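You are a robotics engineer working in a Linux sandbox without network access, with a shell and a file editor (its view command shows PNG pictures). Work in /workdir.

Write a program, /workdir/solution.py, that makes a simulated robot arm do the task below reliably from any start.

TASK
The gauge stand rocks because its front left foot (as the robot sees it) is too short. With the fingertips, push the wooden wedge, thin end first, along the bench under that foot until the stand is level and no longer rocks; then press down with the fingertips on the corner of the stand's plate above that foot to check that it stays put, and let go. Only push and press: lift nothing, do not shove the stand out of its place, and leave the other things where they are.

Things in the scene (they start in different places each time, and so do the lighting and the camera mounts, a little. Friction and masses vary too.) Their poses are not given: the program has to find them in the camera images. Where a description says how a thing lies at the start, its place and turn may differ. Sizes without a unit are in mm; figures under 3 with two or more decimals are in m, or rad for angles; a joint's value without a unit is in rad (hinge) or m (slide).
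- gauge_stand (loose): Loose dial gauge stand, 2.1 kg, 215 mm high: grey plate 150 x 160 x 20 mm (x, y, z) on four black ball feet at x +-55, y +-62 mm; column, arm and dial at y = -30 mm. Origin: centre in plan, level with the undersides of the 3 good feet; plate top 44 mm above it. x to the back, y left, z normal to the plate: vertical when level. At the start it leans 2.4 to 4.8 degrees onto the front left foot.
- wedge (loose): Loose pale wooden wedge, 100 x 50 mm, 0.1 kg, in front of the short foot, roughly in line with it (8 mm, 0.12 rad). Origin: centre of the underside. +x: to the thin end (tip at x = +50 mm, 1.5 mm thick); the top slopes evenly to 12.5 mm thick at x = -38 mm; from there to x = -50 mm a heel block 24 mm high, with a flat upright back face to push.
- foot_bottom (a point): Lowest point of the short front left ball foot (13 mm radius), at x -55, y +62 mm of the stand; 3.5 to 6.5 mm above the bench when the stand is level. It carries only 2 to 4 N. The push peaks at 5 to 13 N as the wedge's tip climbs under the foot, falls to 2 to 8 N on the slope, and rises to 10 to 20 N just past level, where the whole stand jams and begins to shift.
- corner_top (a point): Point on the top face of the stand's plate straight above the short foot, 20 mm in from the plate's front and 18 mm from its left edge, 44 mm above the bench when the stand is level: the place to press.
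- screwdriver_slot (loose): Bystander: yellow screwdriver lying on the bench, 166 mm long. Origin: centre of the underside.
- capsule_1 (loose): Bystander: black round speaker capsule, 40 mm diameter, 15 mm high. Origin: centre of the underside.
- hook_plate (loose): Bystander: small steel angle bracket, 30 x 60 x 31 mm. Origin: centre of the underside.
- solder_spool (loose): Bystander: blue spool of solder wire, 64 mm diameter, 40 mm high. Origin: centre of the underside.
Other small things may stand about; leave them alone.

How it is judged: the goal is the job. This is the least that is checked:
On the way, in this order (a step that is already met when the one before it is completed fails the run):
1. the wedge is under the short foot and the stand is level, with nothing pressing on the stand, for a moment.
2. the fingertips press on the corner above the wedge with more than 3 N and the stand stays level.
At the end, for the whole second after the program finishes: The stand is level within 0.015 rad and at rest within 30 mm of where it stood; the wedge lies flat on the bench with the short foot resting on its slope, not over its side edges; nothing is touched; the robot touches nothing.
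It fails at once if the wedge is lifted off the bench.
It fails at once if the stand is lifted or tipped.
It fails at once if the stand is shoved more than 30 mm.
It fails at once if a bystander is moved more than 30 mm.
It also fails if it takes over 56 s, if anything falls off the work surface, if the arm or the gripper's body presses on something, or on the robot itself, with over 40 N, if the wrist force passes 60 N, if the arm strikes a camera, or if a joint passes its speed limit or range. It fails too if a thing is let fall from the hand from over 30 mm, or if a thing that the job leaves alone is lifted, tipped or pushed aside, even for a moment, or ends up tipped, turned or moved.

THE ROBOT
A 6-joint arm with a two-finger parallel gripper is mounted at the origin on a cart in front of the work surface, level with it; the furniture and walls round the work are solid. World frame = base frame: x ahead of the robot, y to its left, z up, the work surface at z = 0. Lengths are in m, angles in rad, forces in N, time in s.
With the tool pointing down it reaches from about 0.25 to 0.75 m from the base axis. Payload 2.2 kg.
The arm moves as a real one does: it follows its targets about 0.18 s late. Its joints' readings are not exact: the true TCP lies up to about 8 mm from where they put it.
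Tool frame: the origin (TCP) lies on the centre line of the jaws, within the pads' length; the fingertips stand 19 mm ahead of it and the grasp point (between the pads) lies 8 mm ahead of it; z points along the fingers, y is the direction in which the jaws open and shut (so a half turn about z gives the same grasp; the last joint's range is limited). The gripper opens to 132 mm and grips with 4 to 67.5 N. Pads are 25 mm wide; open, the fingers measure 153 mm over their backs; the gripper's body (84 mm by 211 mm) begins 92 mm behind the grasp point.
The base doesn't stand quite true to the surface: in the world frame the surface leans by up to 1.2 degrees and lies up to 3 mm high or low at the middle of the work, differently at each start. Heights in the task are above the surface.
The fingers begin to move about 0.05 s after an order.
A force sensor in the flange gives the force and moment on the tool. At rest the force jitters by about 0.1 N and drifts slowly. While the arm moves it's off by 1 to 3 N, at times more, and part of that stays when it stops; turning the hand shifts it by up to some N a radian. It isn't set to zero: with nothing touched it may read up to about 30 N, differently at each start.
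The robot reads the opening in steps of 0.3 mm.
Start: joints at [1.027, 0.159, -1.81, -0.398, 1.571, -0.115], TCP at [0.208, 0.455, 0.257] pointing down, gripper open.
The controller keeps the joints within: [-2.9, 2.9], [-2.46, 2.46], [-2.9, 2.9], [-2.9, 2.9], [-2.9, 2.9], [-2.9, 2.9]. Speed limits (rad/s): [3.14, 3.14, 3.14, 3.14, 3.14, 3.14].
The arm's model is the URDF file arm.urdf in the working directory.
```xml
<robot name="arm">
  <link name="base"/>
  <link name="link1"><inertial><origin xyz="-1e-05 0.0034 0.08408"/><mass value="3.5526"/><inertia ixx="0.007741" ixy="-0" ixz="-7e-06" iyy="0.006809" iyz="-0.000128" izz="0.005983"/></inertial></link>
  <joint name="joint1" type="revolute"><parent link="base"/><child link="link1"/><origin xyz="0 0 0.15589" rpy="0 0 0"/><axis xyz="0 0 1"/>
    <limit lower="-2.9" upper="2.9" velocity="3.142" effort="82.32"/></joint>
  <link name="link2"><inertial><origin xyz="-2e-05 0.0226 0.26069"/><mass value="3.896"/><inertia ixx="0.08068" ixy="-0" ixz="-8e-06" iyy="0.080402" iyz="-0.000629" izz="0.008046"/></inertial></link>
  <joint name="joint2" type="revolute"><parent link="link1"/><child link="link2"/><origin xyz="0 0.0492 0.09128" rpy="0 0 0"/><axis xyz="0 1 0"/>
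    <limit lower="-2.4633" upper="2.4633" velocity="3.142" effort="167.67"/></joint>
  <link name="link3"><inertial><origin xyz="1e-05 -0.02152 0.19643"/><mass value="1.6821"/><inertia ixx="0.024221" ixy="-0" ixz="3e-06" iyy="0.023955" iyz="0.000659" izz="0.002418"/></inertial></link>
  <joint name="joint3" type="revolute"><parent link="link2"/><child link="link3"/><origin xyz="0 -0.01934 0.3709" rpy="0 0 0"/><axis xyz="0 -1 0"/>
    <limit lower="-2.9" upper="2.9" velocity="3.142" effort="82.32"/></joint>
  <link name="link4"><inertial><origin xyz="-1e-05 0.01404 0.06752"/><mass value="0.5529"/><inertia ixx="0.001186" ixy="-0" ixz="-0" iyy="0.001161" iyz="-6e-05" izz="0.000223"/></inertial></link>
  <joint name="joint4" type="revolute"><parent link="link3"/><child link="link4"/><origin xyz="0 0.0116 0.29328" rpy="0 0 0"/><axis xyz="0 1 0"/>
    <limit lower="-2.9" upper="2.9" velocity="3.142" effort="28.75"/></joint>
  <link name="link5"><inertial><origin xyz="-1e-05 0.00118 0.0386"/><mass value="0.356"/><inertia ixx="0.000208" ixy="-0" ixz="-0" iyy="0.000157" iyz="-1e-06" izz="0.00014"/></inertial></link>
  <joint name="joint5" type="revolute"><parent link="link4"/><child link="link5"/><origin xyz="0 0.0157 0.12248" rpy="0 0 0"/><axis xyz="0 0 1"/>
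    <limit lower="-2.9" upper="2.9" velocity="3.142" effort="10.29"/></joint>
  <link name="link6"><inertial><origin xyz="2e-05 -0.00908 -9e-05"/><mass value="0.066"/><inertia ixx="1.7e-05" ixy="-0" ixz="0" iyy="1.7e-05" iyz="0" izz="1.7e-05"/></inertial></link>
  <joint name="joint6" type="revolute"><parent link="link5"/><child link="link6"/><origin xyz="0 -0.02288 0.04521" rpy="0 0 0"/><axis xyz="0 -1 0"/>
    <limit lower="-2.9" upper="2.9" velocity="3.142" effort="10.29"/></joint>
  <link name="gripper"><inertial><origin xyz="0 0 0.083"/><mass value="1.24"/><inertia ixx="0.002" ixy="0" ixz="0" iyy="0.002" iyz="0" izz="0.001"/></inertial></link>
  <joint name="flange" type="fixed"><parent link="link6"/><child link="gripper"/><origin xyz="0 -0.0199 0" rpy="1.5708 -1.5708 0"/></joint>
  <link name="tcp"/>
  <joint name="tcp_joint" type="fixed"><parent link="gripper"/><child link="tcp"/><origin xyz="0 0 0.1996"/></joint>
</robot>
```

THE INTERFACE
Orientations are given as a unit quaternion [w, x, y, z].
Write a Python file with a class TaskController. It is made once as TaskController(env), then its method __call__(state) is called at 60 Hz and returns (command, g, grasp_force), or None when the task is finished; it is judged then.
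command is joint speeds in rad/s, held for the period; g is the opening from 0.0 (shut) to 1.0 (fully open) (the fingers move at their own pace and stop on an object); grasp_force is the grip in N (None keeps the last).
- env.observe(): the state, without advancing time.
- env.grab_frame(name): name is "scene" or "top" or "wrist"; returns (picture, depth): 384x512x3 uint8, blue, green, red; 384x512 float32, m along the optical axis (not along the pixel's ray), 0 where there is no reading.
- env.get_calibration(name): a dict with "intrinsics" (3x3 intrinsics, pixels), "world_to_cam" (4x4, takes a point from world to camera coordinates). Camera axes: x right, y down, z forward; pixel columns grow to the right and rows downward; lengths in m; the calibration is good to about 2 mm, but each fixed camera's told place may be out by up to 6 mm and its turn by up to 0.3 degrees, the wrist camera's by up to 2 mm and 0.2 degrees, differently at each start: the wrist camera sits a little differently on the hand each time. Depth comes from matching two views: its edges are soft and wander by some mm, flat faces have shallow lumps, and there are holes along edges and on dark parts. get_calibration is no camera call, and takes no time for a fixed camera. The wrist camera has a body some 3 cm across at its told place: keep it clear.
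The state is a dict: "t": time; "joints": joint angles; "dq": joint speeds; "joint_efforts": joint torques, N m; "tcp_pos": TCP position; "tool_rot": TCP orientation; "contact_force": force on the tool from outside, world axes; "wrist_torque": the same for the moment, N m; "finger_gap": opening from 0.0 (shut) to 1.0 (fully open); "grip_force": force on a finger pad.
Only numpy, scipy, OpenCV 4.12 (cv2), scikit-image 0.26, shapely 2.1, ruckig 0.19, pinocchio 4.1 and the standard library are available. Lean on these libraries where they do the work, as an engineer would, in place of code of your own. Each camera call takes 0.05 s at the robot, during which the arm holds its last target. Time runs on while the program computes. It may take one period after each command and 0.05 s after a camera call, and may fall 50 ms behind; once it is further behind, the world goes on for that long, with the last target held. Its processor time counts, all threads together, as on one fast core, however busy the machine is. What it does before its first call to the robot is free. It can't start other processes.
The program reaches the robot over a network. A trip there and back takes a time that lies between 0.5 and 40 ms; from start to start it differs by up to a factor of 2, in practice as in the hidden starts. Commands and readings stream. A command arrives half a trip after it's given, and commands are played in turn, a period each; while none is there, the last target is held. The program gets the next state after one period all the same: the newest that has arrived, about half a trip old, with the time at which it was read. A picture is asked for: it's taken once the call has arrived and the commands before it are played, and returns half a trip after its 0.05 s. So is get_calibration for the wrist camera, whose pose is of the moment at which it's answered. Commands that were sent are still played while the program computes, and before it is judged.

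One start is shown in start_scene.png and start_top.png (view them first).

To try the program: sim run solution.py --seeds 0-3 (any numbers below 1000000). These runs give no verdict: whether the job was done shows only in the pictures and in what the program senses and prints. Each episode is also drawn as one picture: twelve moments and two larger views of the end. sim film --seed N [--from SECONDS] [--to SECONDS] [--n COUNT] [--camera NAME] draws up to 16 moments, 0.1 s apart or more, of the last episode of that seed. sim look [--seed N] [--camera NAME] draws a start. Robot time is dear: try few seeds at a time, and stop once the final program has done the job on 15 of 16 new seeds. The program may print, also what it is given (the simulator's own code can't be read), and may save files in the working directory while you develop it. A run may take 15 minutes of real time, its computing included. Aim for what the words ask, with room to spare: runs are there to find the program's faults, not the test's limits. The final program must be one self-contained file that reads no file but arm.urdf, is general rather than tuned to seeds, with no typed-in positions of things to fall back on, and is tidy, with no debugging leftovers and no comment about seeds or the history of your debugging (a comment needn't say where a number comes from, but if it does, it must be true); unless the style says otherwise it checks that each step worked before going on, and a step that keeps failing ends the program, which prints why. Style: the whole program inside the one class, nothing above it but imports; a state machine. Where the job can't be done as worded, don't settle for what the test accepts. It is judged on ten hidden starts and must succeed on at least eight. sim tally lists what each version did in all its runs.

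View /workdir/start_scene.png

View /workdir/start_top.png

```bash
cd /workdir; ls -la; sim --help; cat arm.urdf | head -50; nproc; python -V
```

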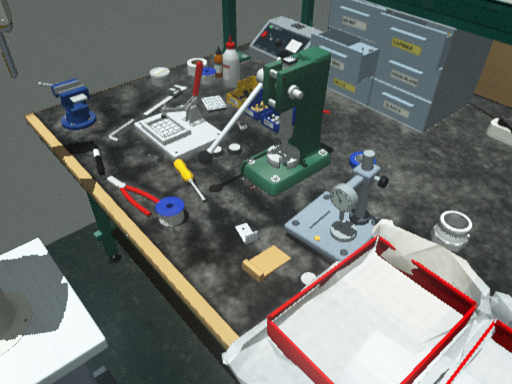

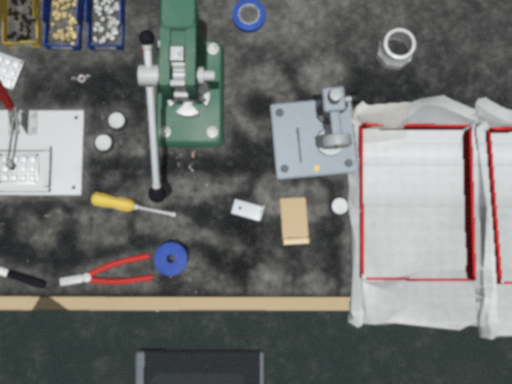

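```text
total 656
drwxr-xr-x  3 agent agent   4096 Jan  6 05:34 .
drwxr-xr-x 23 root  root    4096 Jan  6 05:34 ..
-rw-r--r--  1 agent agent   3021 Jan  1  1970 arm.urdf
drwxr-xr-x  2 agent agent   4096 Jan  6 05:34 pics
-rw-r--r--  1 agent agent 357187 Jan  1  1970 start_scene.png
-rw-r--r--  1 agent agent 292033 Jan  1  1970 start_top.png
usage: sim [-h] {run,look,film,tally} ...

positional arguments:
  {run,look,film,tally}

options:
  -h, --help            show this help message and exit
<robot name="arm">
  <link name="base"/>
  <link name="link1"><inertial><origin xyz="-1e-05 0.0034 0.08408"/><mass value="3.5526"/><inertia ixx="0.007741" ixy="-0" ixz="-7e-06" iyy="0.006809" iyz="-0.000128" izz="0.005983"/></inertial></link>
  <joint name="joint1" type="revolute"><parent link="base"/><child link="link1"/><origin xyz="0 0 0.15589" rpy="0 0 0"/><axis xyz="0 0 1"/>
    <limit lower="-2.9" upper="2.9" velocity="3.142" effort="82.32"/></joint>
  <link name="link2"><inertial><origin xyz="-2e-05 0.0226 0.26069"/><mass value="3.896"/><inertia ixx="0.08068" ixy="-0" ixz="-8e-06" iyy="0.080402" iyz="-0.000629" izz="0.008046"/></inertial></link>
  <joint name="joint2" type="revolute"><parent link="link1"/><child link="link2"/><origin xyz="0 0.0492 0.09128" rpy="0 0 0"/><axis xyz="0 1 0"/>
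    <limit lower="-2.4633" upper="2.4633" velocity="3.142" effort="167.67"/></joint>
  <link name="link3"><inertial><origin xyz="1e-05 -0.02152 0.19643"/><mass value="1.6821"/><inertia ixx="0.024221" ixy="-0" ixz="3e-06" iyy="0.023955" iyz="0.000659" izz="0.002418"/></inertial></link>
  <joint name="joint3" type="revolute"><parent link="link2"/><child link="link3"/><origin xyz="0 -0.01934 0.3709" rpy="0 0 0"/><axis xyz="0 -1 0"/>
    <limit lower="-2.9" upper="2.9" velocity="3.142" effort="82.32"/></joint>
  <link name="link4"><inertial><origin xyz="-1e-05 0.01404 0.06752"/><mass value="0.5529"/><inertia ixx="0.001186" ixy="-0" ixz="-0" iyy="0.001161" iyz="-6e-05" izz="0.000223"/></inertial></link>
  <joint name="joint4" type="revolute"><parent link="link3"/><child link="link4"/><origin xyz="0 0.0116 0.29328" rpy="0 0 0"/><axis xyz="0 1 0"/>
    <limit lower="-2.9" upper="2.9" velocity="3.142" effort="28.75"/></joint>
  <link name="link5"><inertial><origin xyz="-1e-05 0.00118 0.0386"/><mass value="0.356"/><inertia ixx="0.000208" ixy="-0" ixz="-0" iyy="0.000157" iyz="-1e-06" izz="0.00014"/></inertial></link>
  <joint name="joint5" type="revolute"><parent link="link4"/><child link="link5"/><origin xyz="0 0.0157 0.12248" rpy="0 0 0"/><axis xyz="0 0 1"/>
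    <limit lower="-2.9" upper="2.9" velocity="3.142" effort="10.29"/></joint>
  <link name="link6"><inertial><origin xyz="2e-05 -0.00908 -9e-05"/><mass value="0.066"/><inertia ixx="1.7e-05" ixy="-0" ixz="0" iyy="1.7e-05" iyz="0" izz="1.7e-05"/></inertial></link>
  <joint name="joint6" type="revolute"><parent link="link5"/><child link="link6"/><origin xyz="0 -0.02288 0.04521" rpy="0 0 0"/><axis xyz="0 -1 0"/>
    <limit lower="-2.9" upper="2.9" velocity="3.142" effort="10.29"/></joint>
  <link name="gripper"><inertial><origin xyz="0 0 0.083"/><mass value="1.24"/><inertia ixx="0.002" ixy="0" ixz="0" iyy="0.002" iyz="0" izz="0.001"/></inertial></link>
  <joint name="flange" type="fixed"><parent link="link6"/><child link="gripper"/><origin xyz="0 -0.0199 0" rpy="1.5708 -1.5708 0"/></joint>
  <link name="tcp"/>
  <joint name="tcp_joint" type="fixed"><parent link="gripper"/><child link="tcp"/><origin xyz="0 0 0.1996"/></joint>
</robot>4
Python 3.13.15
```

```bash
cd /workdir; sim run --help; sim look --help; sim film --help; sim tally; ls pics; for s in 1 2 3; do sim look --seed $s; done; sim look --seed 1 --camera wrist
```

```text
usage: sim run [-h] [--seeds SEEDS] [--film] program

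positional arguments:
  program

options:
  -h, --help     show this help message and exit
  --seeds SEEDS
  --film
usage: sim look [-h] [--seed SEED] [--camera CAMERA]

options:
  -h, --help       show this help message and exit
  --seed SEED
  --camera CAMERA
usage: sim film [-h] [--seed SEED] [--from START] [--to STOP] [--n N]
                [--camera CAMERA]

options:
  -h, --help       show this help message and exit
  --seed SEED
  --from START
  --to STOP
  --n N
  --camera CAMERA
no runs yet
picture: /workdir/pics/look_1.png
picture: /workdir/pics/look_2.png
picture: /workdir/pics/look_3.png
picture: /workdir/pics/look_4.png
```

View /workdir/pics/look_1.png

View /workdir/pics/look_2.png

View /workdir/pics/look_3.png

View /workdir/pics/look_4.png

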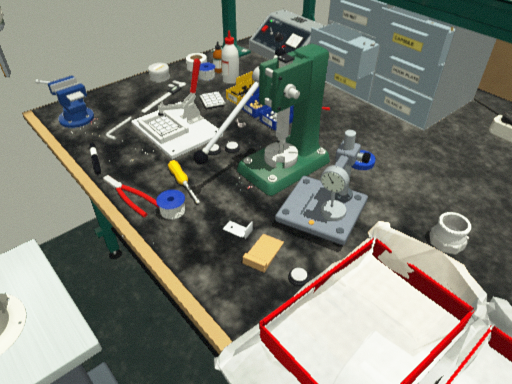

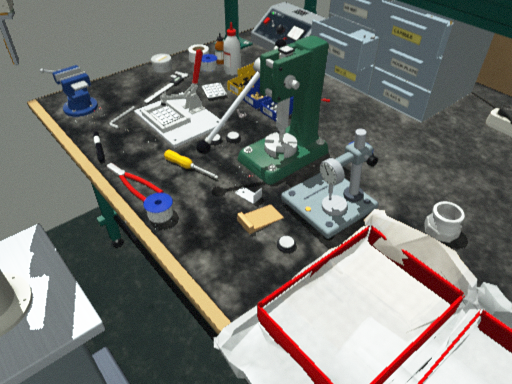

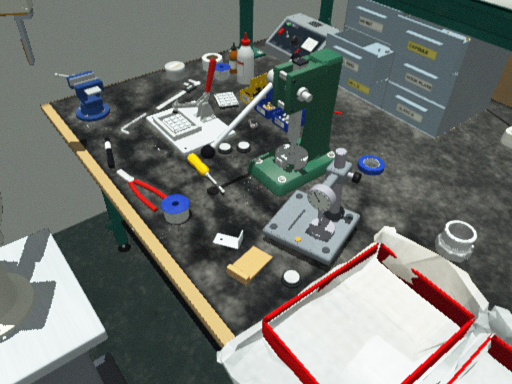

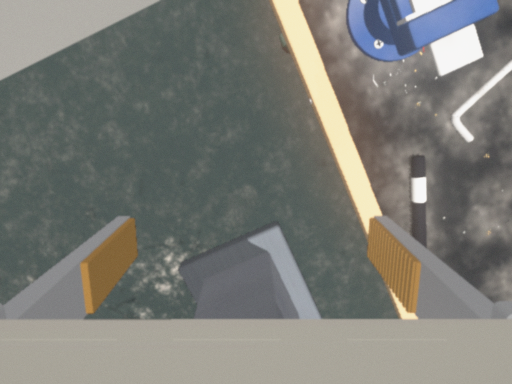

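```bash
cd /workdir; mkdir -p dev data; cat > dev/probe0.py <<'E'
import numpy as np, pickle, time, os
class TaskController:
    def __init__(s, env):
        s.env=env
    def __call__(s, st):
        d={'st':st}
        for n in ('scene','top','wrist'):
            d[n]=(s.env.grab_frame(n), s.env.get_calibration(n))
        print(st)
        for n in ('scene','top','wrist'): print(n,d[n][1])
        pickle.dump(d,open('/workdir/data/p0_%d.pkl'%(time.time()*1000%1e8),'wb'))
        return None
E
sim run dev/probe0.py --seeds 0-2; ls data
```

```text
seed 0: ran (1.47 s)
  peaks (forces smoothed over 0.04 s; joint_speed as a share of its limit): {'wrist_N': 0.17, 'joint_speed': 0.0}
  printed:
    {'t': 0.0, 'joints': array([ 1.02737674,  0.15944714, -1.81054872, -0.3971151 ,  1.57080538,
           -0.11467276]), 'dq': array([ 6.07110110e-04, -5.17184073e-04, -1.34689093e-03, -6.74954901e-04,
           -1.06905114e-03, -1.94154549e-05]), 'joint_efforts': array([-5.72287918e-02, -2.30027790e+01,  1.64319426e+01, -2.99352377e+00,
           -1.10596088e-02,  1.71759435e-03]), 'tcp_pos': array([0.2076886 , 0.45435657, 0.25664385]), 'tool_rot': array([ 4.55218167e-04,  8.41347092e-01,  5.40494203e-01, -9.37560818e-04]), 'contact_force': array([  6.36110853,  12.26065598, -20.53880559]), 'wrist_torque': array([ 0.28422109, -0.36544537, -0.12918796]), 'grip_force': 0.0, 'finger_gap': 1.00090661831369}
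    scene {'intrinsics': array([[429.85407521,   0.        , 253.45500369],
           [  0.        , 429.85407521, 195.90997186],
           [  0.        ,   0.        ,   1.        ]]), 'world_to_cam': array([[ 0.76295113, -0.64561814, -0.03290572, -0.47482234],
           [-0.45271358, -0.49726635, -0.74011931,  0.22401369],
           [ 0.46147154,  0.57957173, -0.67167002,  0.79401218],
           [ 0.        ,  0.        ,  0.        ,  1.        ]])}
    top {'intrinsics': array([[704.4607023 ,   0.        , 245.81092846],
           [  0.        , 704.4607023 , 191.84206376],
           [  0.        ,   0.        ,   1.        ]]), 'world_to_cam': array([[ 0.00263007, -0.99995589, -0.00901721, -0.08854254],
           [-0.98999273, -0.00133137, -0.1411121 ,  0.55572704],
           [ 0.14109387,  0.0092981 , -0.98995256,  1.29820762],
           [ 0.        ,  0.        ,  0.        ,  1.        ]])}
    wrist {'intrinsics': array([[366.77927173,   0.        , 255.56840793],
           [  0.        , 366.77927173, 189.69012172],
           [  0.        ,   0.        ,   1.        ]]), 'world_to_cam': array([[ 0.90969186, -0.41528113,  0.00151949, -0.00127686],
           [-0.40379365, -0.88366144,  0.2368399 ,  0.45346144],
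           [-0.09701243, -0.21606489, -0.9715475 ,  0.55963869],
           [ 0.        ,  0.        ,  0.        ,  1.        ]])}
seed 1: ran (1.47 s)
  peaks (forces smoothed over 0.04 s; joint_speed as a share of its limit): {'wrist_N': 0.03, 'joint_speed': 0.0}
  printed:
    {'t': 0.0, 'joints': array([ 1.02742647,  0.15946343, -1.81064523, -0.39715672,  1.57082094,
           -0.11458286]), 'dq': array([-3.93472843e-04,  4.41313187e-04, -1.08819833e-03,  1.05518045e-06,
            1.85471912e-03,  1.23954662e-03]), 'joint_efforts': array([-2.61158885e-01, -2.25199462e+01,  1.18671732e+01, -3.01429892e+00,
           -1.72275673e-02,  3.89382740e-03]), 'tcp_pos': array([0.20765028, 0.45434815, 0.25660051]), 'tool_rot': array([ 4.63983332e-04,  8.41357920e-01,  5.40477278e-01, -9.72903164e-04]), 'contact_force': array([  1.83537529, -11.66376796,  -5.29554307]), 'wrist_torque': array([-0.11591067,  0.05486791, -0.14770687]), 'grip_force': 0.0, 'finger_gap': 1.00090661831369}
    scene {'intrinsics': array([[429.85407521,   0.        , 253.45500369],
           [  0.        , 429.85407521, 195.90997186],
           [  0.        ,   0.        ,   1.        ]]), 'world_to_cam': array([[ 0.76515163, -0.64367558, -0.01499088, -0.48954225],
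           [-0.44643641, -0.51362422, -0.73272415,  0.24344027],
           [ 0.46393696,  0.56733756, -0.68036063,  0.77289396],
           [ 0.        ,  0.        ,  0.        ,  1.        ]])}
    top {'intrinsics': array([[704.4607023 ,   0.        , 245.81092846],
           [  0.        , 704.4607023 , 191.84206376],
           [  0.        ,   0.        ,   1.        ]]), 'world_to_cam': array([[-0.01910311, -0.99980038,  0.00585381, -0.09440457],
           [-0.99474594,  0.01841692, -0.10070418,  0.52544703],
           [ 0.10057627, -0.00774682, -0.99489919,  1.31125341],
           [ 0.        ,  0.        ,  0.        ,  1.        ]])}
    wrist {'intrinsics': array([[366.77927173,   0.        , 255.56840793],
           [  0.        , 366.77927173, 189.69012172],
           [  0.        ,   0.        ,   1.        ]]), 'world_to_cam': array([[ 0.9096982 , -0.41526727,  0.00151099, -0.00127203],
           [-0.40377586, -0.88366287,  0.23686492,  0.45343966],
           [-0.09702704, -0.2160857 , -0.97154142,  0.55963434],
           [ 0.        ,  0.        ,  0.        ,  1.        ]])}
seed 2: ran (1.47 s)
  peaks (forces smoothed over 0.04 s; joint_speed as a share of its limit): {'wrist_N': 0.03, 'joint_speed': 0.0}
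  printed:
    {'t': 0.0, 'joints': array([ 1.02745279,  0.15948275, -1.81061891, -0.39712363,  1.57077685,
           -0.11455573]), 'dq': array([-0.00031199, -0.00061214,  0.00150066,  0.00084371,  0.00030624,
           -0.00094841]), 'joint_efforts': array([-1.20102236e-02, -2.31235343e+01,  1.17558358e+01, -2.98545785e+00,
           -8.27752273e-03, -3.30969551e-03]), 'tcp_pos': array([0.20764827, 0.45434941, 0.25659691]), 'tool_rot': array([ 4.89548401e-04,  8.41358113e-01,  5.40476952e-01, -9.74882489e-04]), 'contact_force': array([ -0.47529426,  -4.46490727, -17.61928164]), 'wrist_torque': array([ 0.1722954 ,  0.23039424, -0.06173506]), 'grip_force': 0.0, 'finger_gap': 1.00090661831369}
    scene {'intrinsics': array([[429.85407521,   0.        , 253.45500369],
           [  0.        , 429.85407521, 195.90997186],
           [  0.        ,   0.        ,   1.        ]]), 'world_to_cam': array([[ 0.77058794, -0.63732211, -0.00384179, -0.48575956],
           [-0.43022042, -0.51571447, -0.74091091,  0.20748728],
           [ 0.47021764,  0.57258983, -0.67159234,  0.79463981],
           [ 0.        ,  0.        ,  0.        ,  1.        ]])}
    top {'intrinsics': array([[704.4607023 ,   0.        , 245.81092846],
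           [  0.        , 704.4607023 , 191.84206376],
           [  0.        ,   0.        ,   1.        ]]), 'world_to_cam': array([[-0.02915523, -0.99935875, -0.0207861 , -0.08314711],
           [-0.98957415,  0.03179151, -0.14047168,  0.54245195],
           [ 0.14104242,  0.0164739 , -0.98986648,  1.32183953],
           [ 0.        ,  0.        ,  0.        ,  1.        ]])}
    wrist {'intrinsics': array([[366.77927173,   0.        , 255.56840793],
           [  0.        , 366.77927173, 189.69012172],
           [  0.        ,   0.        ,   1.        ]]), 'world_to_cam': array([[ 0.90969022, -0.41528473,  0.00151635, -0.00127858],
           [-0.40379238, -0.88365104,  0.23688087,  0.45343479],
           [-0.09703309, -0.2161005 , -0.97153752,  0.55963635],
           [ 0.        ,  0.        ,  0.        ,  1.        ]])}
3 run
p0_13701626.pkl
p0_13702089.pkl
p0_13702094.pkl
```

```bash
cd /workdir; cat > dev/u.py <<'E'
import numpy as np, cv2, pickle, glob
def cloud(depth, cal):
    K=cal['intrinsics']; T=np.linalg.inv(cal['world_to_cam'])
    v,u=np.indices(depth.shape)
    P=np.stack([(u-K[0,2])/K[0,0]*depth,(v-K[1,2])/K[1,1]*depth,depth],-1)
    W=P@T[:3,:3].T+T[:3,3]
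    W[depth<=0]=np.nan
    return W
def hm(z,lo,hi):
    im=cv2.applyColorMap(np.uint8(np.clip((np.nan_to_num(z,nan=lo)-lo)/(hi-lo),0,1)*255),cv2.COLORMAP_TURBO)
    im[np.isnan(z)]=0
    return im
E
cat > dev/v0.py <<'E'
from u import *
from scipy.spatial.transform import Rotation as R
rows=[]
for f in sorted(glob.glob('../data/p0*')):
    d=pickle.load(open(f,'rb'))
    (im,dp),cal=d['top']; W=cloud(dp,cal)
    r=[im[20:320,130:430],hm(W[...,2],-.01,.06)[20:320,130:430],hm(W[...,2],0,.35)[20:320,130:430]]
    rows.append(np.hstack(r))
    st=d['st']; q=st['tool_rot']; T=np.eye(4); T[:3,:3]=R.from_quat(q[[1,2,3,0]]).as_matrix(); T[:3,3]=st['tcp_pos']
    print(np.round(np.linalg.inv(T)@np.linalg.inv(d['wrist'][1]['world_to_cam']),4))
    for p in [(225,295),(140,300),(100,180),(40,180),(40,148),(192,158),(200,362),(130,335),(200,352)]: print(p,W[p].round(3))
cv2.imwrite('../pics/a.png',cv2.resize(np.vstack(rows),None,fx=1.6,fy=1.6))
E
cd dev; python v0.py
```

View /workdir/pics/a.png

```text
[[ 5.000e-04 -9.720e-01 -2.348e-01  7.320e-02]
 [ 1.000e+00  1.000e-04  1.900e-03  3.000e-04]
 [-1.800e-03 -2.348e-01  9.720e-01 -1.799e-01]
 [ 0.000e+00  0.000e+00  0.000e+00  1.000e+00]]
(225, 295) [ 0.459 -0.197  0.017]
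(140, 300) [ 0.621 -0.209  0.032]
(100, 180) [0.702 0.018 0.034]
(40, 180) [ 0.739 -0.004  0.283]
(40, 148) [0.741 0.047 0.278]
(192, 158) [0.517 0.051 0.12 ]
(200, 362) [ 0.503 -0.323  0.035]
(130, 335) [ 0.637 -0.276  0.041]
(200, 352) [ 0.507 -0.31  -0.001]
[[ 5.000e-04 -9.721e-01 -2.348e-01  7.320e-02]
 [ 1.000e+00  1.000e-04  1.800e-03  3.000e-04]
 [-1.700e-03 -2.348e-01  9.720e-01 -1.799e-01]
 [ 0.000e+00  0.000e+00  0.000e+00  1.000e+00]]
(225, 295) [ 0.476 -0.194  0.003]
(140, 300) [ 0.637 -0.208  0.042]
(100, 180) [0.671 0.003 0.235]
(40, 180) [ 0.756 -0.004  0.288]
(40, 148) [nan nan nan]
(192, 158) [0.549 0.074 0.008]
(200, 362) [ 0.517 -0.323  0.031]
(130, 335) [nan nan nan]
(200, 352) [ 0.522 -0.308 -0.   ]
[[ 5.000e-04 -9.720e-01 -2.348e-01  7.320e-02]
 [ 1.000e+00  1.000e-04  1.800e-03  3.000e-04]
 [-1.800e-03 -2.348e-01  9.720e-01 -1.798e-01]
 [ 0.000e+00  0.000e+00  0.000e+00  1.000e+00]]
(225, 295) [ 0.496 -0.182  0.011]
(140, 300) [ 0.654 -0.19   0.049]
(100, 180) [0.722 0.035 0.086]
(40, 180) [nan nan nan]
(40, 148) [0.868 0.11  0.007]
(192, 158) [0.56  0.084 0.006]
(200, 362) [ 0.545 -0.312  0.009]
(130, 335) [ 0.683 -0.262  0.009]
(200, 352) [ 0.545 -0.293  0.006]
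```

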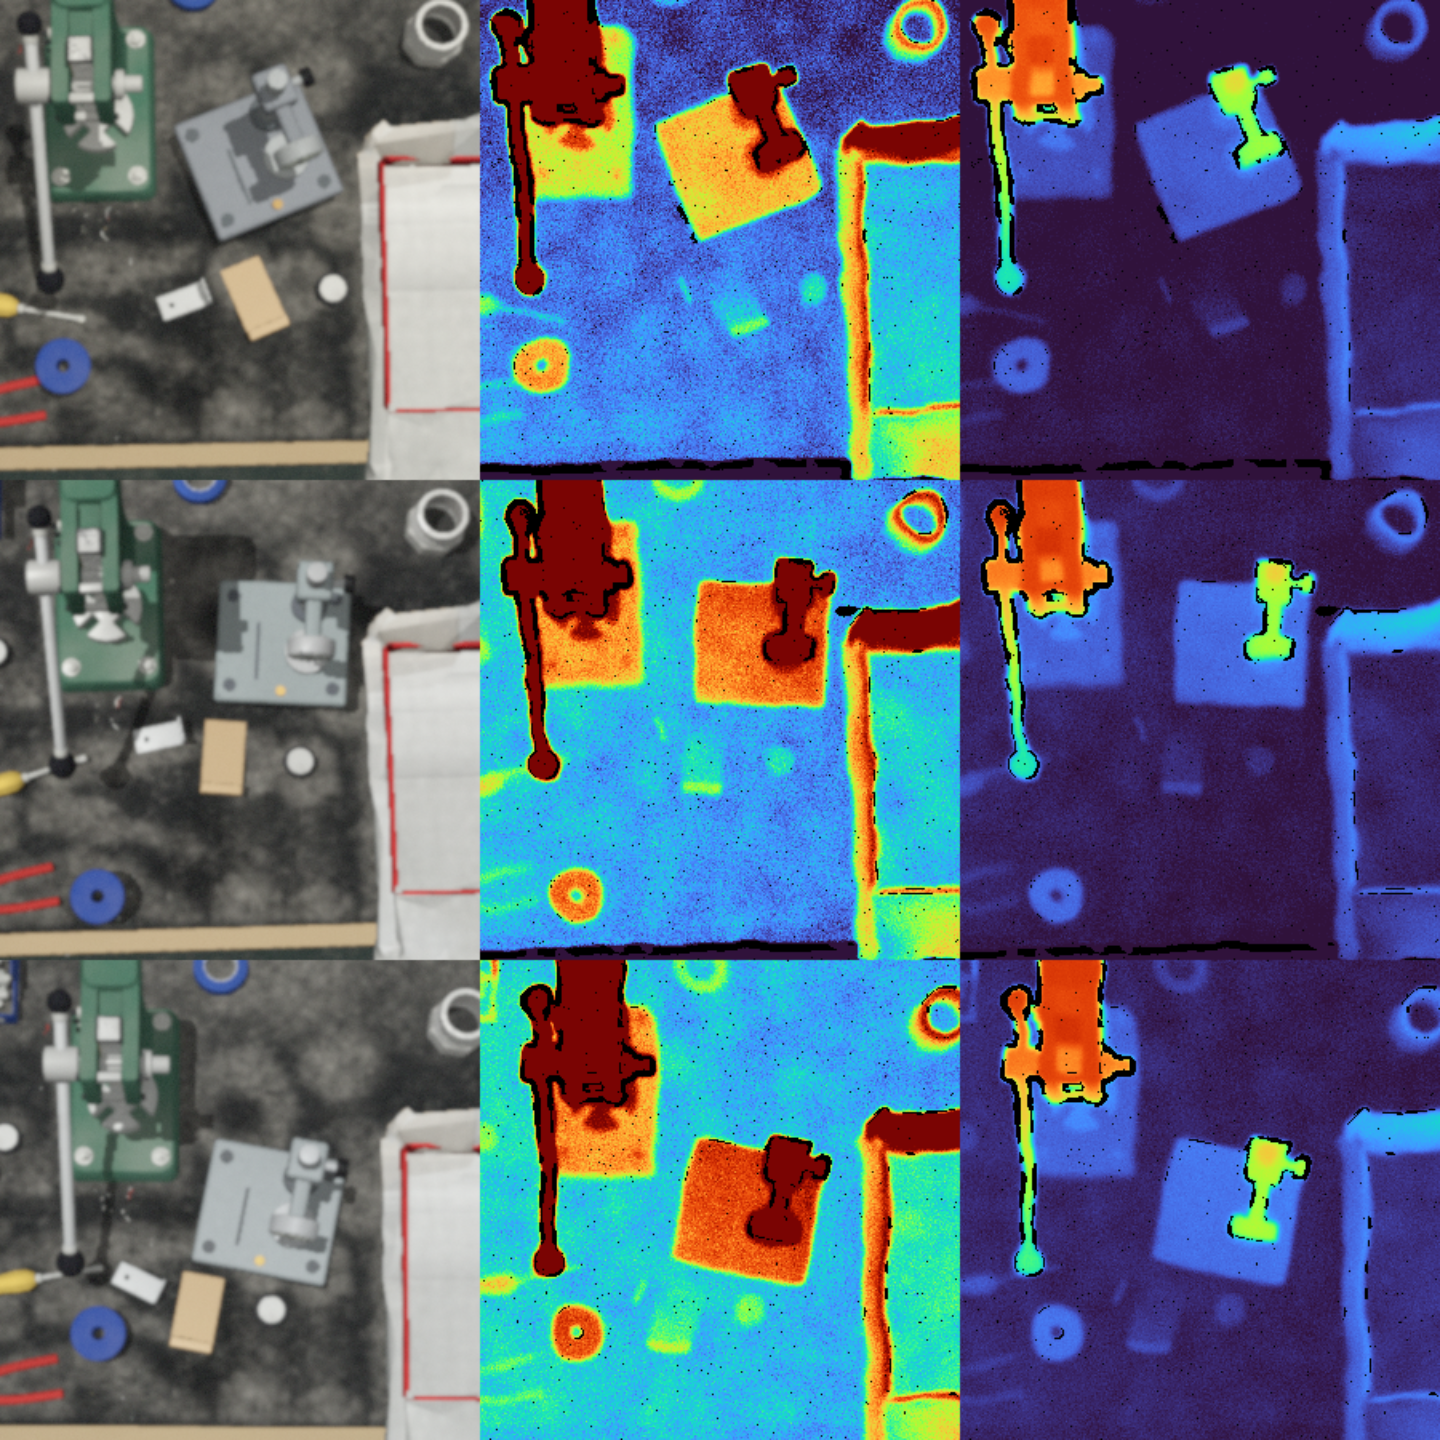

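```bash
cd /workdir; cat > dev/base.py <<'E'
import cv2
import numpy as np
import pinocchio as pin
from scipy.optimize import least_squares
from scipy.spatial.transform import Rotation
import pickle, time

class Base:
    DT=1/60
    def __init__(self, env):
        self.env=env
        self.model=pin.buildModelFromUrdf('arm.urdf'); self.data=self.model.createData()
        self.tcp=self.model.getFrameId('tcp')
        self.gen=None; self.opening=1.0; self.log=[]; self.frames=[]; self.tag=''
    def __call__(self, st):
        self.now=st
        if self.gen is None:
            self.q=np.array(st['joints']); self.gen=self.main()
        self.log.append(dict(st,qc=self.q.copy(),tc=self.fk(self.q).translation.copy(),tag=self.tag))
        try: q=next(self.gen)
        except StopIteration:
            name='/workdir/data/%s_%d.pkl'%(self.NAME,time.time()*1000%1e8)
            pickle.dump(dict(log=self.log,frames=self.frames),open(name,'wb')); print(name)
            return None
        v=(q-self.q)/self.DT; self.q=q
        return v,self.opening,20.
    def fk(self,q):
        pin.framesForwardKinematics(self.model,self.data,q); return self.data.oMf[self.tcp].copy()
    def ik(self,p,R,q):
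        for _ in range(30):
            M=self.fk(q); e=np.r_[p-M.translation,pin.log3(R@M.rotation.T)]
            if np.abs(e).max()<1e-6: break
            J=pin.computeFrameJacobian(self.model,self.data,q,self.tcp,pin.LOCAL_WORLD_ALIGNED)
            q=q+np.linalg.solve(J.T@J+1e-6*np.eye(6),J.T@e)
        return q
    def move(self,p,R,T):
        M=self.fk(self.q); w=pin.log3(R@M.rotation.T); n=int(T*60)
        for i in range(1,n+1):
            u=i/n; s=u**3*(10-15*u+6*u*u)
            yield self.ik(M.translation+s*(p-M.translation),pin.exp3(s*w)@M.rotation,self.q)
    def wait(self,T):
        for _ in range(int(T*60)): yield self.q
    def grab(self,n):
        im,dp=self.env.grab_frame(n); cal=self.env.get_calibration(n)
        self.frames.append((n,im,dp,cal,self.now,self.tag))
        K=cal['intrinsics']; T=np.linalg.inv(cal['world_to_cam'])
        v,u=np.indices(dp.shape)
        P=np.stack([(u-K[0,2])/K[0,0]*dp,(v-K[1,2])/K[1,1]*dp,dp],-1)
        W=P@T[:3,:3].T+T[:3,3]; W[dp<=0]=np.nan
        return im,W
    def rot(self,yaw,lean=0):
        return Rotation.from_euler('ZYX',[yaw,-lean,np.pi]).as_matrix()
    def wedge_top(self):
        im,W=self.grab('top'); f=im.astype(float)
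        m=(f[...,2]-f[...,0]>.18*f[...,2])&(f[...,2]>120)&(f[...,1]>.7*f[...,2])&(f[...,0]>.4*f[...,2])&(W[...,2]<.04)
        n,lab=cv2.connectedComponents(np.uint8(m))
        best=None
        for i in range(1,n):
            P=W[lab==i]
            if len(P)<300: continue
            (cx,cy),(a,b),ang=cv2.minAreaRect(np.float32(P[:,:2]))
            e=abs(max(a,b)-.1)+abs(min(a,b)-.05)
            ang=np.radians(ang+(90 if b>a else 0)); ang=(ang+np.pi/2)%np.pi-np.pi/2
            if best is None or e<best[0]: best=(e,np.array([cx,cy]),ang)
        print(best)
        return best[1:]
E
cat dev/base.py - > dev/probe1.py <<'E'
class TaskController(Base):
    NAME='p1'
    def main(self):
        c,yaw=self.wedge_top(); d=np.array([np.cos(yaw),np.sin(yaw)]); l=np.array([-d[1],d[0]])
        self.opening=.02/.132
        yield from self.move(np.r_[c-.0*d,.25],self.rot(yaw,.15),3.0)
        yield from self.wait(.6); self.grab('wrist'); self.grab('wrist')
        yield from self.move(np.r_[c+.02*d,.17],self.rot(yaw,.2),1.2)
        yield from self.wait(.6); self.grab('wrist')
        yield from self.move(np.r_[c-.08*d,.07],self.rot(yaw,.15),1.5)
        yield from self.wait(.6); self.grab('wrist'); self.grab('scene')
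        self.tag='down'
        f0=np.mean([s['contact_force'] for s in self.log[-10:]],0)
        p=np.r_[c-.08*d,.07]
        while self.now['contact_force'][2]-f0[2]<4 and p[2]>0:
            p[2]-=(.03 if p[2]>.04 else .008)/60; yield self.ik(p,self.rot(yaw,.15),self.q)
        self.tag='touch'
        yield from self.wait(.5); self.grab('wrist'); self.grab('scene')
        yield from self.move(p+[0,0,.01],self.rot(yaw,.15),.7)
        yield from self.wait(.5)
E
sim run dev/probe1.py --seeds 0-1
```

```text
seed 0: stopped at 4.41 s: the arm or the gripper's body pressed on something with over 40 N (gripper body/arm wrist3 on clamp_jig_c7) (4.41 s)
  peaks (forces smoothed over 0.04 s; joint_speed as a share of its limit): {'wrist_N': 51.91, 'joint_speed': 0.93}
  printed:
    (0.00738671347498894, array([0.89082652, 0.24454769]), np.float64(0.03476502138319204))
seed 1: ran (14.94 s)
  peaks (forces smoothed over 0.04 s; joint_speed as a share of its limit): {'wrist_N': 23.63, 'joint_speed': 0.38}
  printed:
    (0.009592647850513461, array([ 0.49828768, -0.18696165]), np.float64(0.4025998823937982))
    /workdir/data/p1_13790358.pkl
seed 0 drawn, picture: /workdir/pics/film_5_0.png
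seed 1 drawn, picture: /workdir/pics/film_5_1.png
2 run
```

```bash
cd /workdir/dev; cat >> u.py <<'E'
def plane(P,tol=(.01,.005,.003,.002,.002)):
    P=P[np.isfinite(P[:,2])]; A=np.c_[P[:,:2],np.ones(len(P))]; c=np.array([0,0,np.median(P[:,2])])
    for t in tol:
        k=np.abs(P[:,2]-A@c)<t; c=np.linalg.lstsq(A[k],P[k,2],rcond=None)[0]
    return c
E
cat > v1.py <<'E'
from u import *
import sys
d=pickle.load(open(sys.argv[1],'rb')); rows=[]
for n,im,dp,cal,st,tag in d['frames']:
    if n!='wrist': continue
    W=cloud(dp,cal); P=W.reshape(-1,3); c=plane(P[np.abs(P[:,2])<.02]); h=W[...,2]-W[...,0]*c[0]-W[...,1]*c[1]-c[2]
    print(st['t'],c.round(4),(c@[.43,-.21,1]).round(4),st['tcp_pos'].round(4))
    rows.append(np.hstack([im,hm(h,-.004,.004),hm(h,0,.05)]))
cv2.imwrite('../pics/a.png',np.vstack(rows[1:]))
L=d['log']
for s in L[::12]: print(round(s['t'],2),s['tag'],s['tcp_pos'].round(4),((s['tcp_pos']-s['tc'])*1e3).round(1),s['contact_force'].round(1))
E
python v1.py ../data/p1_13790358.pkl
```

View /workdir/pics/a.png

View /workdir/pics/film_5_1.png

```text
3.6583 [-0.0274  0.0027  0.0118] -0.0006 [ 0.4987 -0.1871  0.251 ]
3.6583 [-0.0274  0.0027  0.0118] -0.0006 [ 0.4987 -0.1871  0.251 ]
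5.5833 [-0.0274  0.0033  0.012 ] -0.0004 [ 0.5172 -0.1794  0.171 ]
7.75 [-0.026   0.0048  0.0121] -0.0001 [ 0.4253 -0.2188  0.0708]
12.3167 [-0.026   0.0049  0.0124] 0.0002 [ 0.4255 -0.2189  0.0183]
0.0  [0.2077 0.4543 0.2566] [ 0. -0. -0.] [  1.8 -11.7  -5.3]
0.26  [0.2076 0.4543 0.2566] [-0.8  1.7  0. ] [  1.7 -11.6  -5.4]
0.46  [0.208  0.4529 0.2579] [-5.3 10.9  1.4] [  1.3 -11.1  -5.1]
0.66  [0.2137 0.4401 0.2573] [-10.8  22.9   1. ] [  1.8 -10.7  -5.7]
0.86  [0.2265 0.4133 0.257 ] [-16.6  37.1   1.2] [  0.7 -10.9  -5.8]
1.06  [0.2459 0.3713 0.2567] [-22.8  51.5   1.5] [  0.2 -11.6  -4.9]
1.26  [0.2724 0.3139 0.2562] [-27.5  63.2   1.7] [  0.7 -10.7  -5.6]
1.46  [0.3042 0.2448 0.2556] [-30.6  71.1   1.9] [  0.7 -10.7  -6.2]
1.66  [0.3392 0.1684 0.255 ] [-31.9  74.6   2.1] [ -0.8 -11.1  -6.2]
1.86  [0.3732 0.0894 0.2549] [-32.8  72.7   2.8] [ -1.4 -12.1  -3.4]
2.06  [0.406  0.0138 0.2532] [-31.3  66.1   1.9] [ -2.4 -12.7  -5.5]
2.26  [ 0.4363 -0.0541  0.253 ] [-26.5  54.8   2.2] [ -0.9 -12.3  -5.6]
2.46  [ 0.4609 -0.1095  0.2527] [-20.5  40.3   2.3] [ -2.6 -13.4  -5.9]
2.66  [ 0.4795 -0.1501  0.2531] [-13.2  24.5   3. ] [ -2.6 -13.3  -4.9]
2.86  [ 0.4916 -0.1746  0.2529] [-5.9 10.6  2.9] [ -2.7 -13.   -6.1]
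3.06  [ 0.4971 -0.1849  0.2513] [-1.2  2.1  1.3] [ -2.9 -13.2  -5.7]
3.26  [ 0.4984 -0.1868  0.251 ] [0.1 0.1 1. ] [ -3.  -12.7  -5.7]
3.46  [ 0.4986 -0.187   0.251 ] [ 0.3 -0.1  1. ] [ -3.3 -12.8  -5.5]
3.66  [ 0.4987 -0.1871  0.251 ] [ 0.4 -0.2  1. ] [ -3.3 -12.7  -5.9]
3.98  [ 0.4987 -0.1872  0.2508] [-0.3 -0.5  3.7] [ -3.3 -12.4  -5.6]
4.18  [ 0.5013 -0.188   0.2492] [-0.9 -2.7 16. ] [ -3.1 -13.1  -4.6]
4.38  [ 0.5035 -0.1874  0.2328] [-4.  -4.3 22.8] [ -3.3 -12.6  -5. ]
4.58  [ 0.5081 -0.187   0.2099] [-4.7 -6.2 23.1] [ -3.1 -13.4  -4.9]
4.78  [ 0.5126 -0.1857  0.1875] [-3.5 -6.3 14.6] [ -3.2 -13.2  -6.1]
4.98  [ 0.5155 -0.1834  0.1743] [-1.2 -4.3  4.3] [ -3.7 -13.9  -5.7]
5.18  [ 0.5169 -0.1807  0.1715] [ 0.2 -1.6  1.5] [ -3.4 -12.9  -5.3]
5.38  [ 0.5173 -0.1796  0.1712] [ 0.6 -0.5  1.2] [ -3.4 -13.1  -5.4]
5.58  [ 0.5172 -0.1794  0.171 ] [ 0.6 -0.3  1. ] [ -3.5 -13.1  -5.4]
5.85  [ 0.5172 -0.1794  0.1709] [2.3 0.5 2.8] [ -3.4 -13.2  -5.5]
6.05  [ 0.5154 -0.1783  0.168 ] [ 9.9  5.6 10.2] [ -2.8 -13.5  -5.1]
6.25  [ 0.5052 -0.1823  0.1566] [17.7  9.3 18.3] [ -2.8 -12.2  -4.9]
6.45  [ 0.4865 -0.1913  0.1365] [21.5  9.8 22.7] [ -2.4 -13.1  -5.9]
6.65  [ 0.4643 -0.2009  0.1123] [20.3  9.2 21.3] [ -3.1 -13.3  -5.6]
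6.85  [ 0.444  -0.2093  0.0903] [14.   6.7 14.6] [ -3.2 -12.6  -6.3]
7.05  [ 0.4308 -0.2152  0.0761] [5.8 3.  5.9] [ -2.7 -13.2  -6.3]
7.25  [ 0.426  -0.2181  0.0713] [1.4 0.2 1.3] [ -3.3 -13.1  -5.7]
7.45  [ 0.4255 -0.2187  0.071 ] [ 0.8 -0.4  1. ] [ -3.  -13.   -5.5]
7.65  [ 0.4254 -0.2188  0.0709] [ 0.7 -0.5  0.9] [ -3.  -13.   -5.5]
7.97 down [ 0.4253 -0.2188  0.0707] [ 0.6 -0.5  3.7] [ -2.8 -12.9  -5.3]
8.17 down [ 0.4254 -0.2188  0.0671] [ 0.7 -0.5  6.1] [ -2.8 -13.   -5.3]
8.37 down [ 0.4253 -0.2187  0.0611] [ 0.6 -0.4  6.1] [ -3.5 -13.2  -5. ]
8.57 down [ 0.4253 -0.2188  0.0551] [ 0.6 -0.5  6.1] [ -3.3 -13.   -5.5]
8.77 down [ 0.4253 -0.2188  0.0491] [ 0.6 -0.5  6.1] [ -2.8 -13.   -5.4]
8.97 down [ 0.4253 -0.2188  0.0431] [ 0.6 -0.5  3.9] [ -3.2 -13.2  -5.6]
9.17 down [ 0.4252 -0.2187  0.0398] [ 0.5 -0.4  2.2] [ -3.2 -13.4  -5.4]
9.37 down [ 0.4253 -0.2188  0.0382] [ 0.6 -0.5  2.2] [ -3.  -13.1  -5.2]
9.57 down [ 0.4253 -0.2188  0.0366] [ 0.6 -0.5  2.2] [ -2.9 -13.1  -5.2]
9.77 down [ 0.4253 -0.2188  0.0349] [ 0.6 -0.5  2.1] [ -3.  -12.9  -5. ]
9.97 down [ 0.4253 -0.2188  0.0333] [ 0.6 -0.5  2.1] [ -3.4 -13.1  -5.6]
10.17 down [ 0.4253 -0.2188  0.0318] [ 0.6 -0.5  2.2] [ -3.1 -13.   -5. ]
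10.37 down [ 0.4253 -0.2188  0.0301] [ 0.6 -0.5  2.1] [ -3.  -13.2  -5.4]
10.57 down [ 0.4253 -0.2188  0.0285] [ 0.6 -0.5  2.1] [ -3.  -12.9  -5.6]
10.77 down [ 0.4253 -0.2188  0.0269] [ 0.6 -0.5  2.1] [ -2.9 -13.1  -5.5]
10.97 down [ 0.4253 -0.2188  0.0253] [ 0.6 -0.5  2.1] [ -2.9 -12.9  -5.3]
11.17 down [ 0.4253 -0.2188  0.0237] [ 0.6 -0.5  2.1] [ -2.7 -13.2  -5.4]
11.37 down [ 0.4253 -0.2188  0.0221] [ 0.6 -0.5  2.1] [ -2.8 -13.   -5.4]
11.57 down [ 0.4253 -0.2188  0.0205] [ 0.6 -0.5  2.1] [ -3.  -13.2  -5.7]
11.77 down [ 0.4253 -0.2188  0.0189] [ 0.6 -0.5  2.1] [ -3.  -13.   -5.2]
11.97 touch [ 0.4255 -0.2189  0.0183] [ 0.8 -0.6  1.9] [-11.9  -8.7  12.4]
12.17 touch [ 0.4255 -0.2189  0.0183] [ 0.8 -0.6  1.9] [-13.5  -7.9  14.7]
12.48 touch [ 0.4255 -0.2189  0.0183] [ 0.9 -0.6  1.9] [-13.7  -7.8  15. ]
12.68 touch [ 0.4255 -0.2189  0.0183] [ 0.8 -0.6 -0.6] [-13.5  -7.8  14.9]
12.88 touch [ 0.4254 -0.2188  0.0186] [ 0.7 -0.5 -5.4] [ -3.3 -13.3  -0. ]
13.08 touch [ 0.4243 -0.2181  0.022 ] [-0.4  0.2 -4.4] [ -3.1 -12.7  -5.8]
13.28 touch [ 0.4247 -0.2184  0.0259] [ 0.  -0.1 -0.5] [ -2.9 -12.7  -5.7]
13.48 touch [ 0.4247 -0.2184  0.0265] [-0.  -0.1  0.1] [ -3.  -13.1  -5.8]
```

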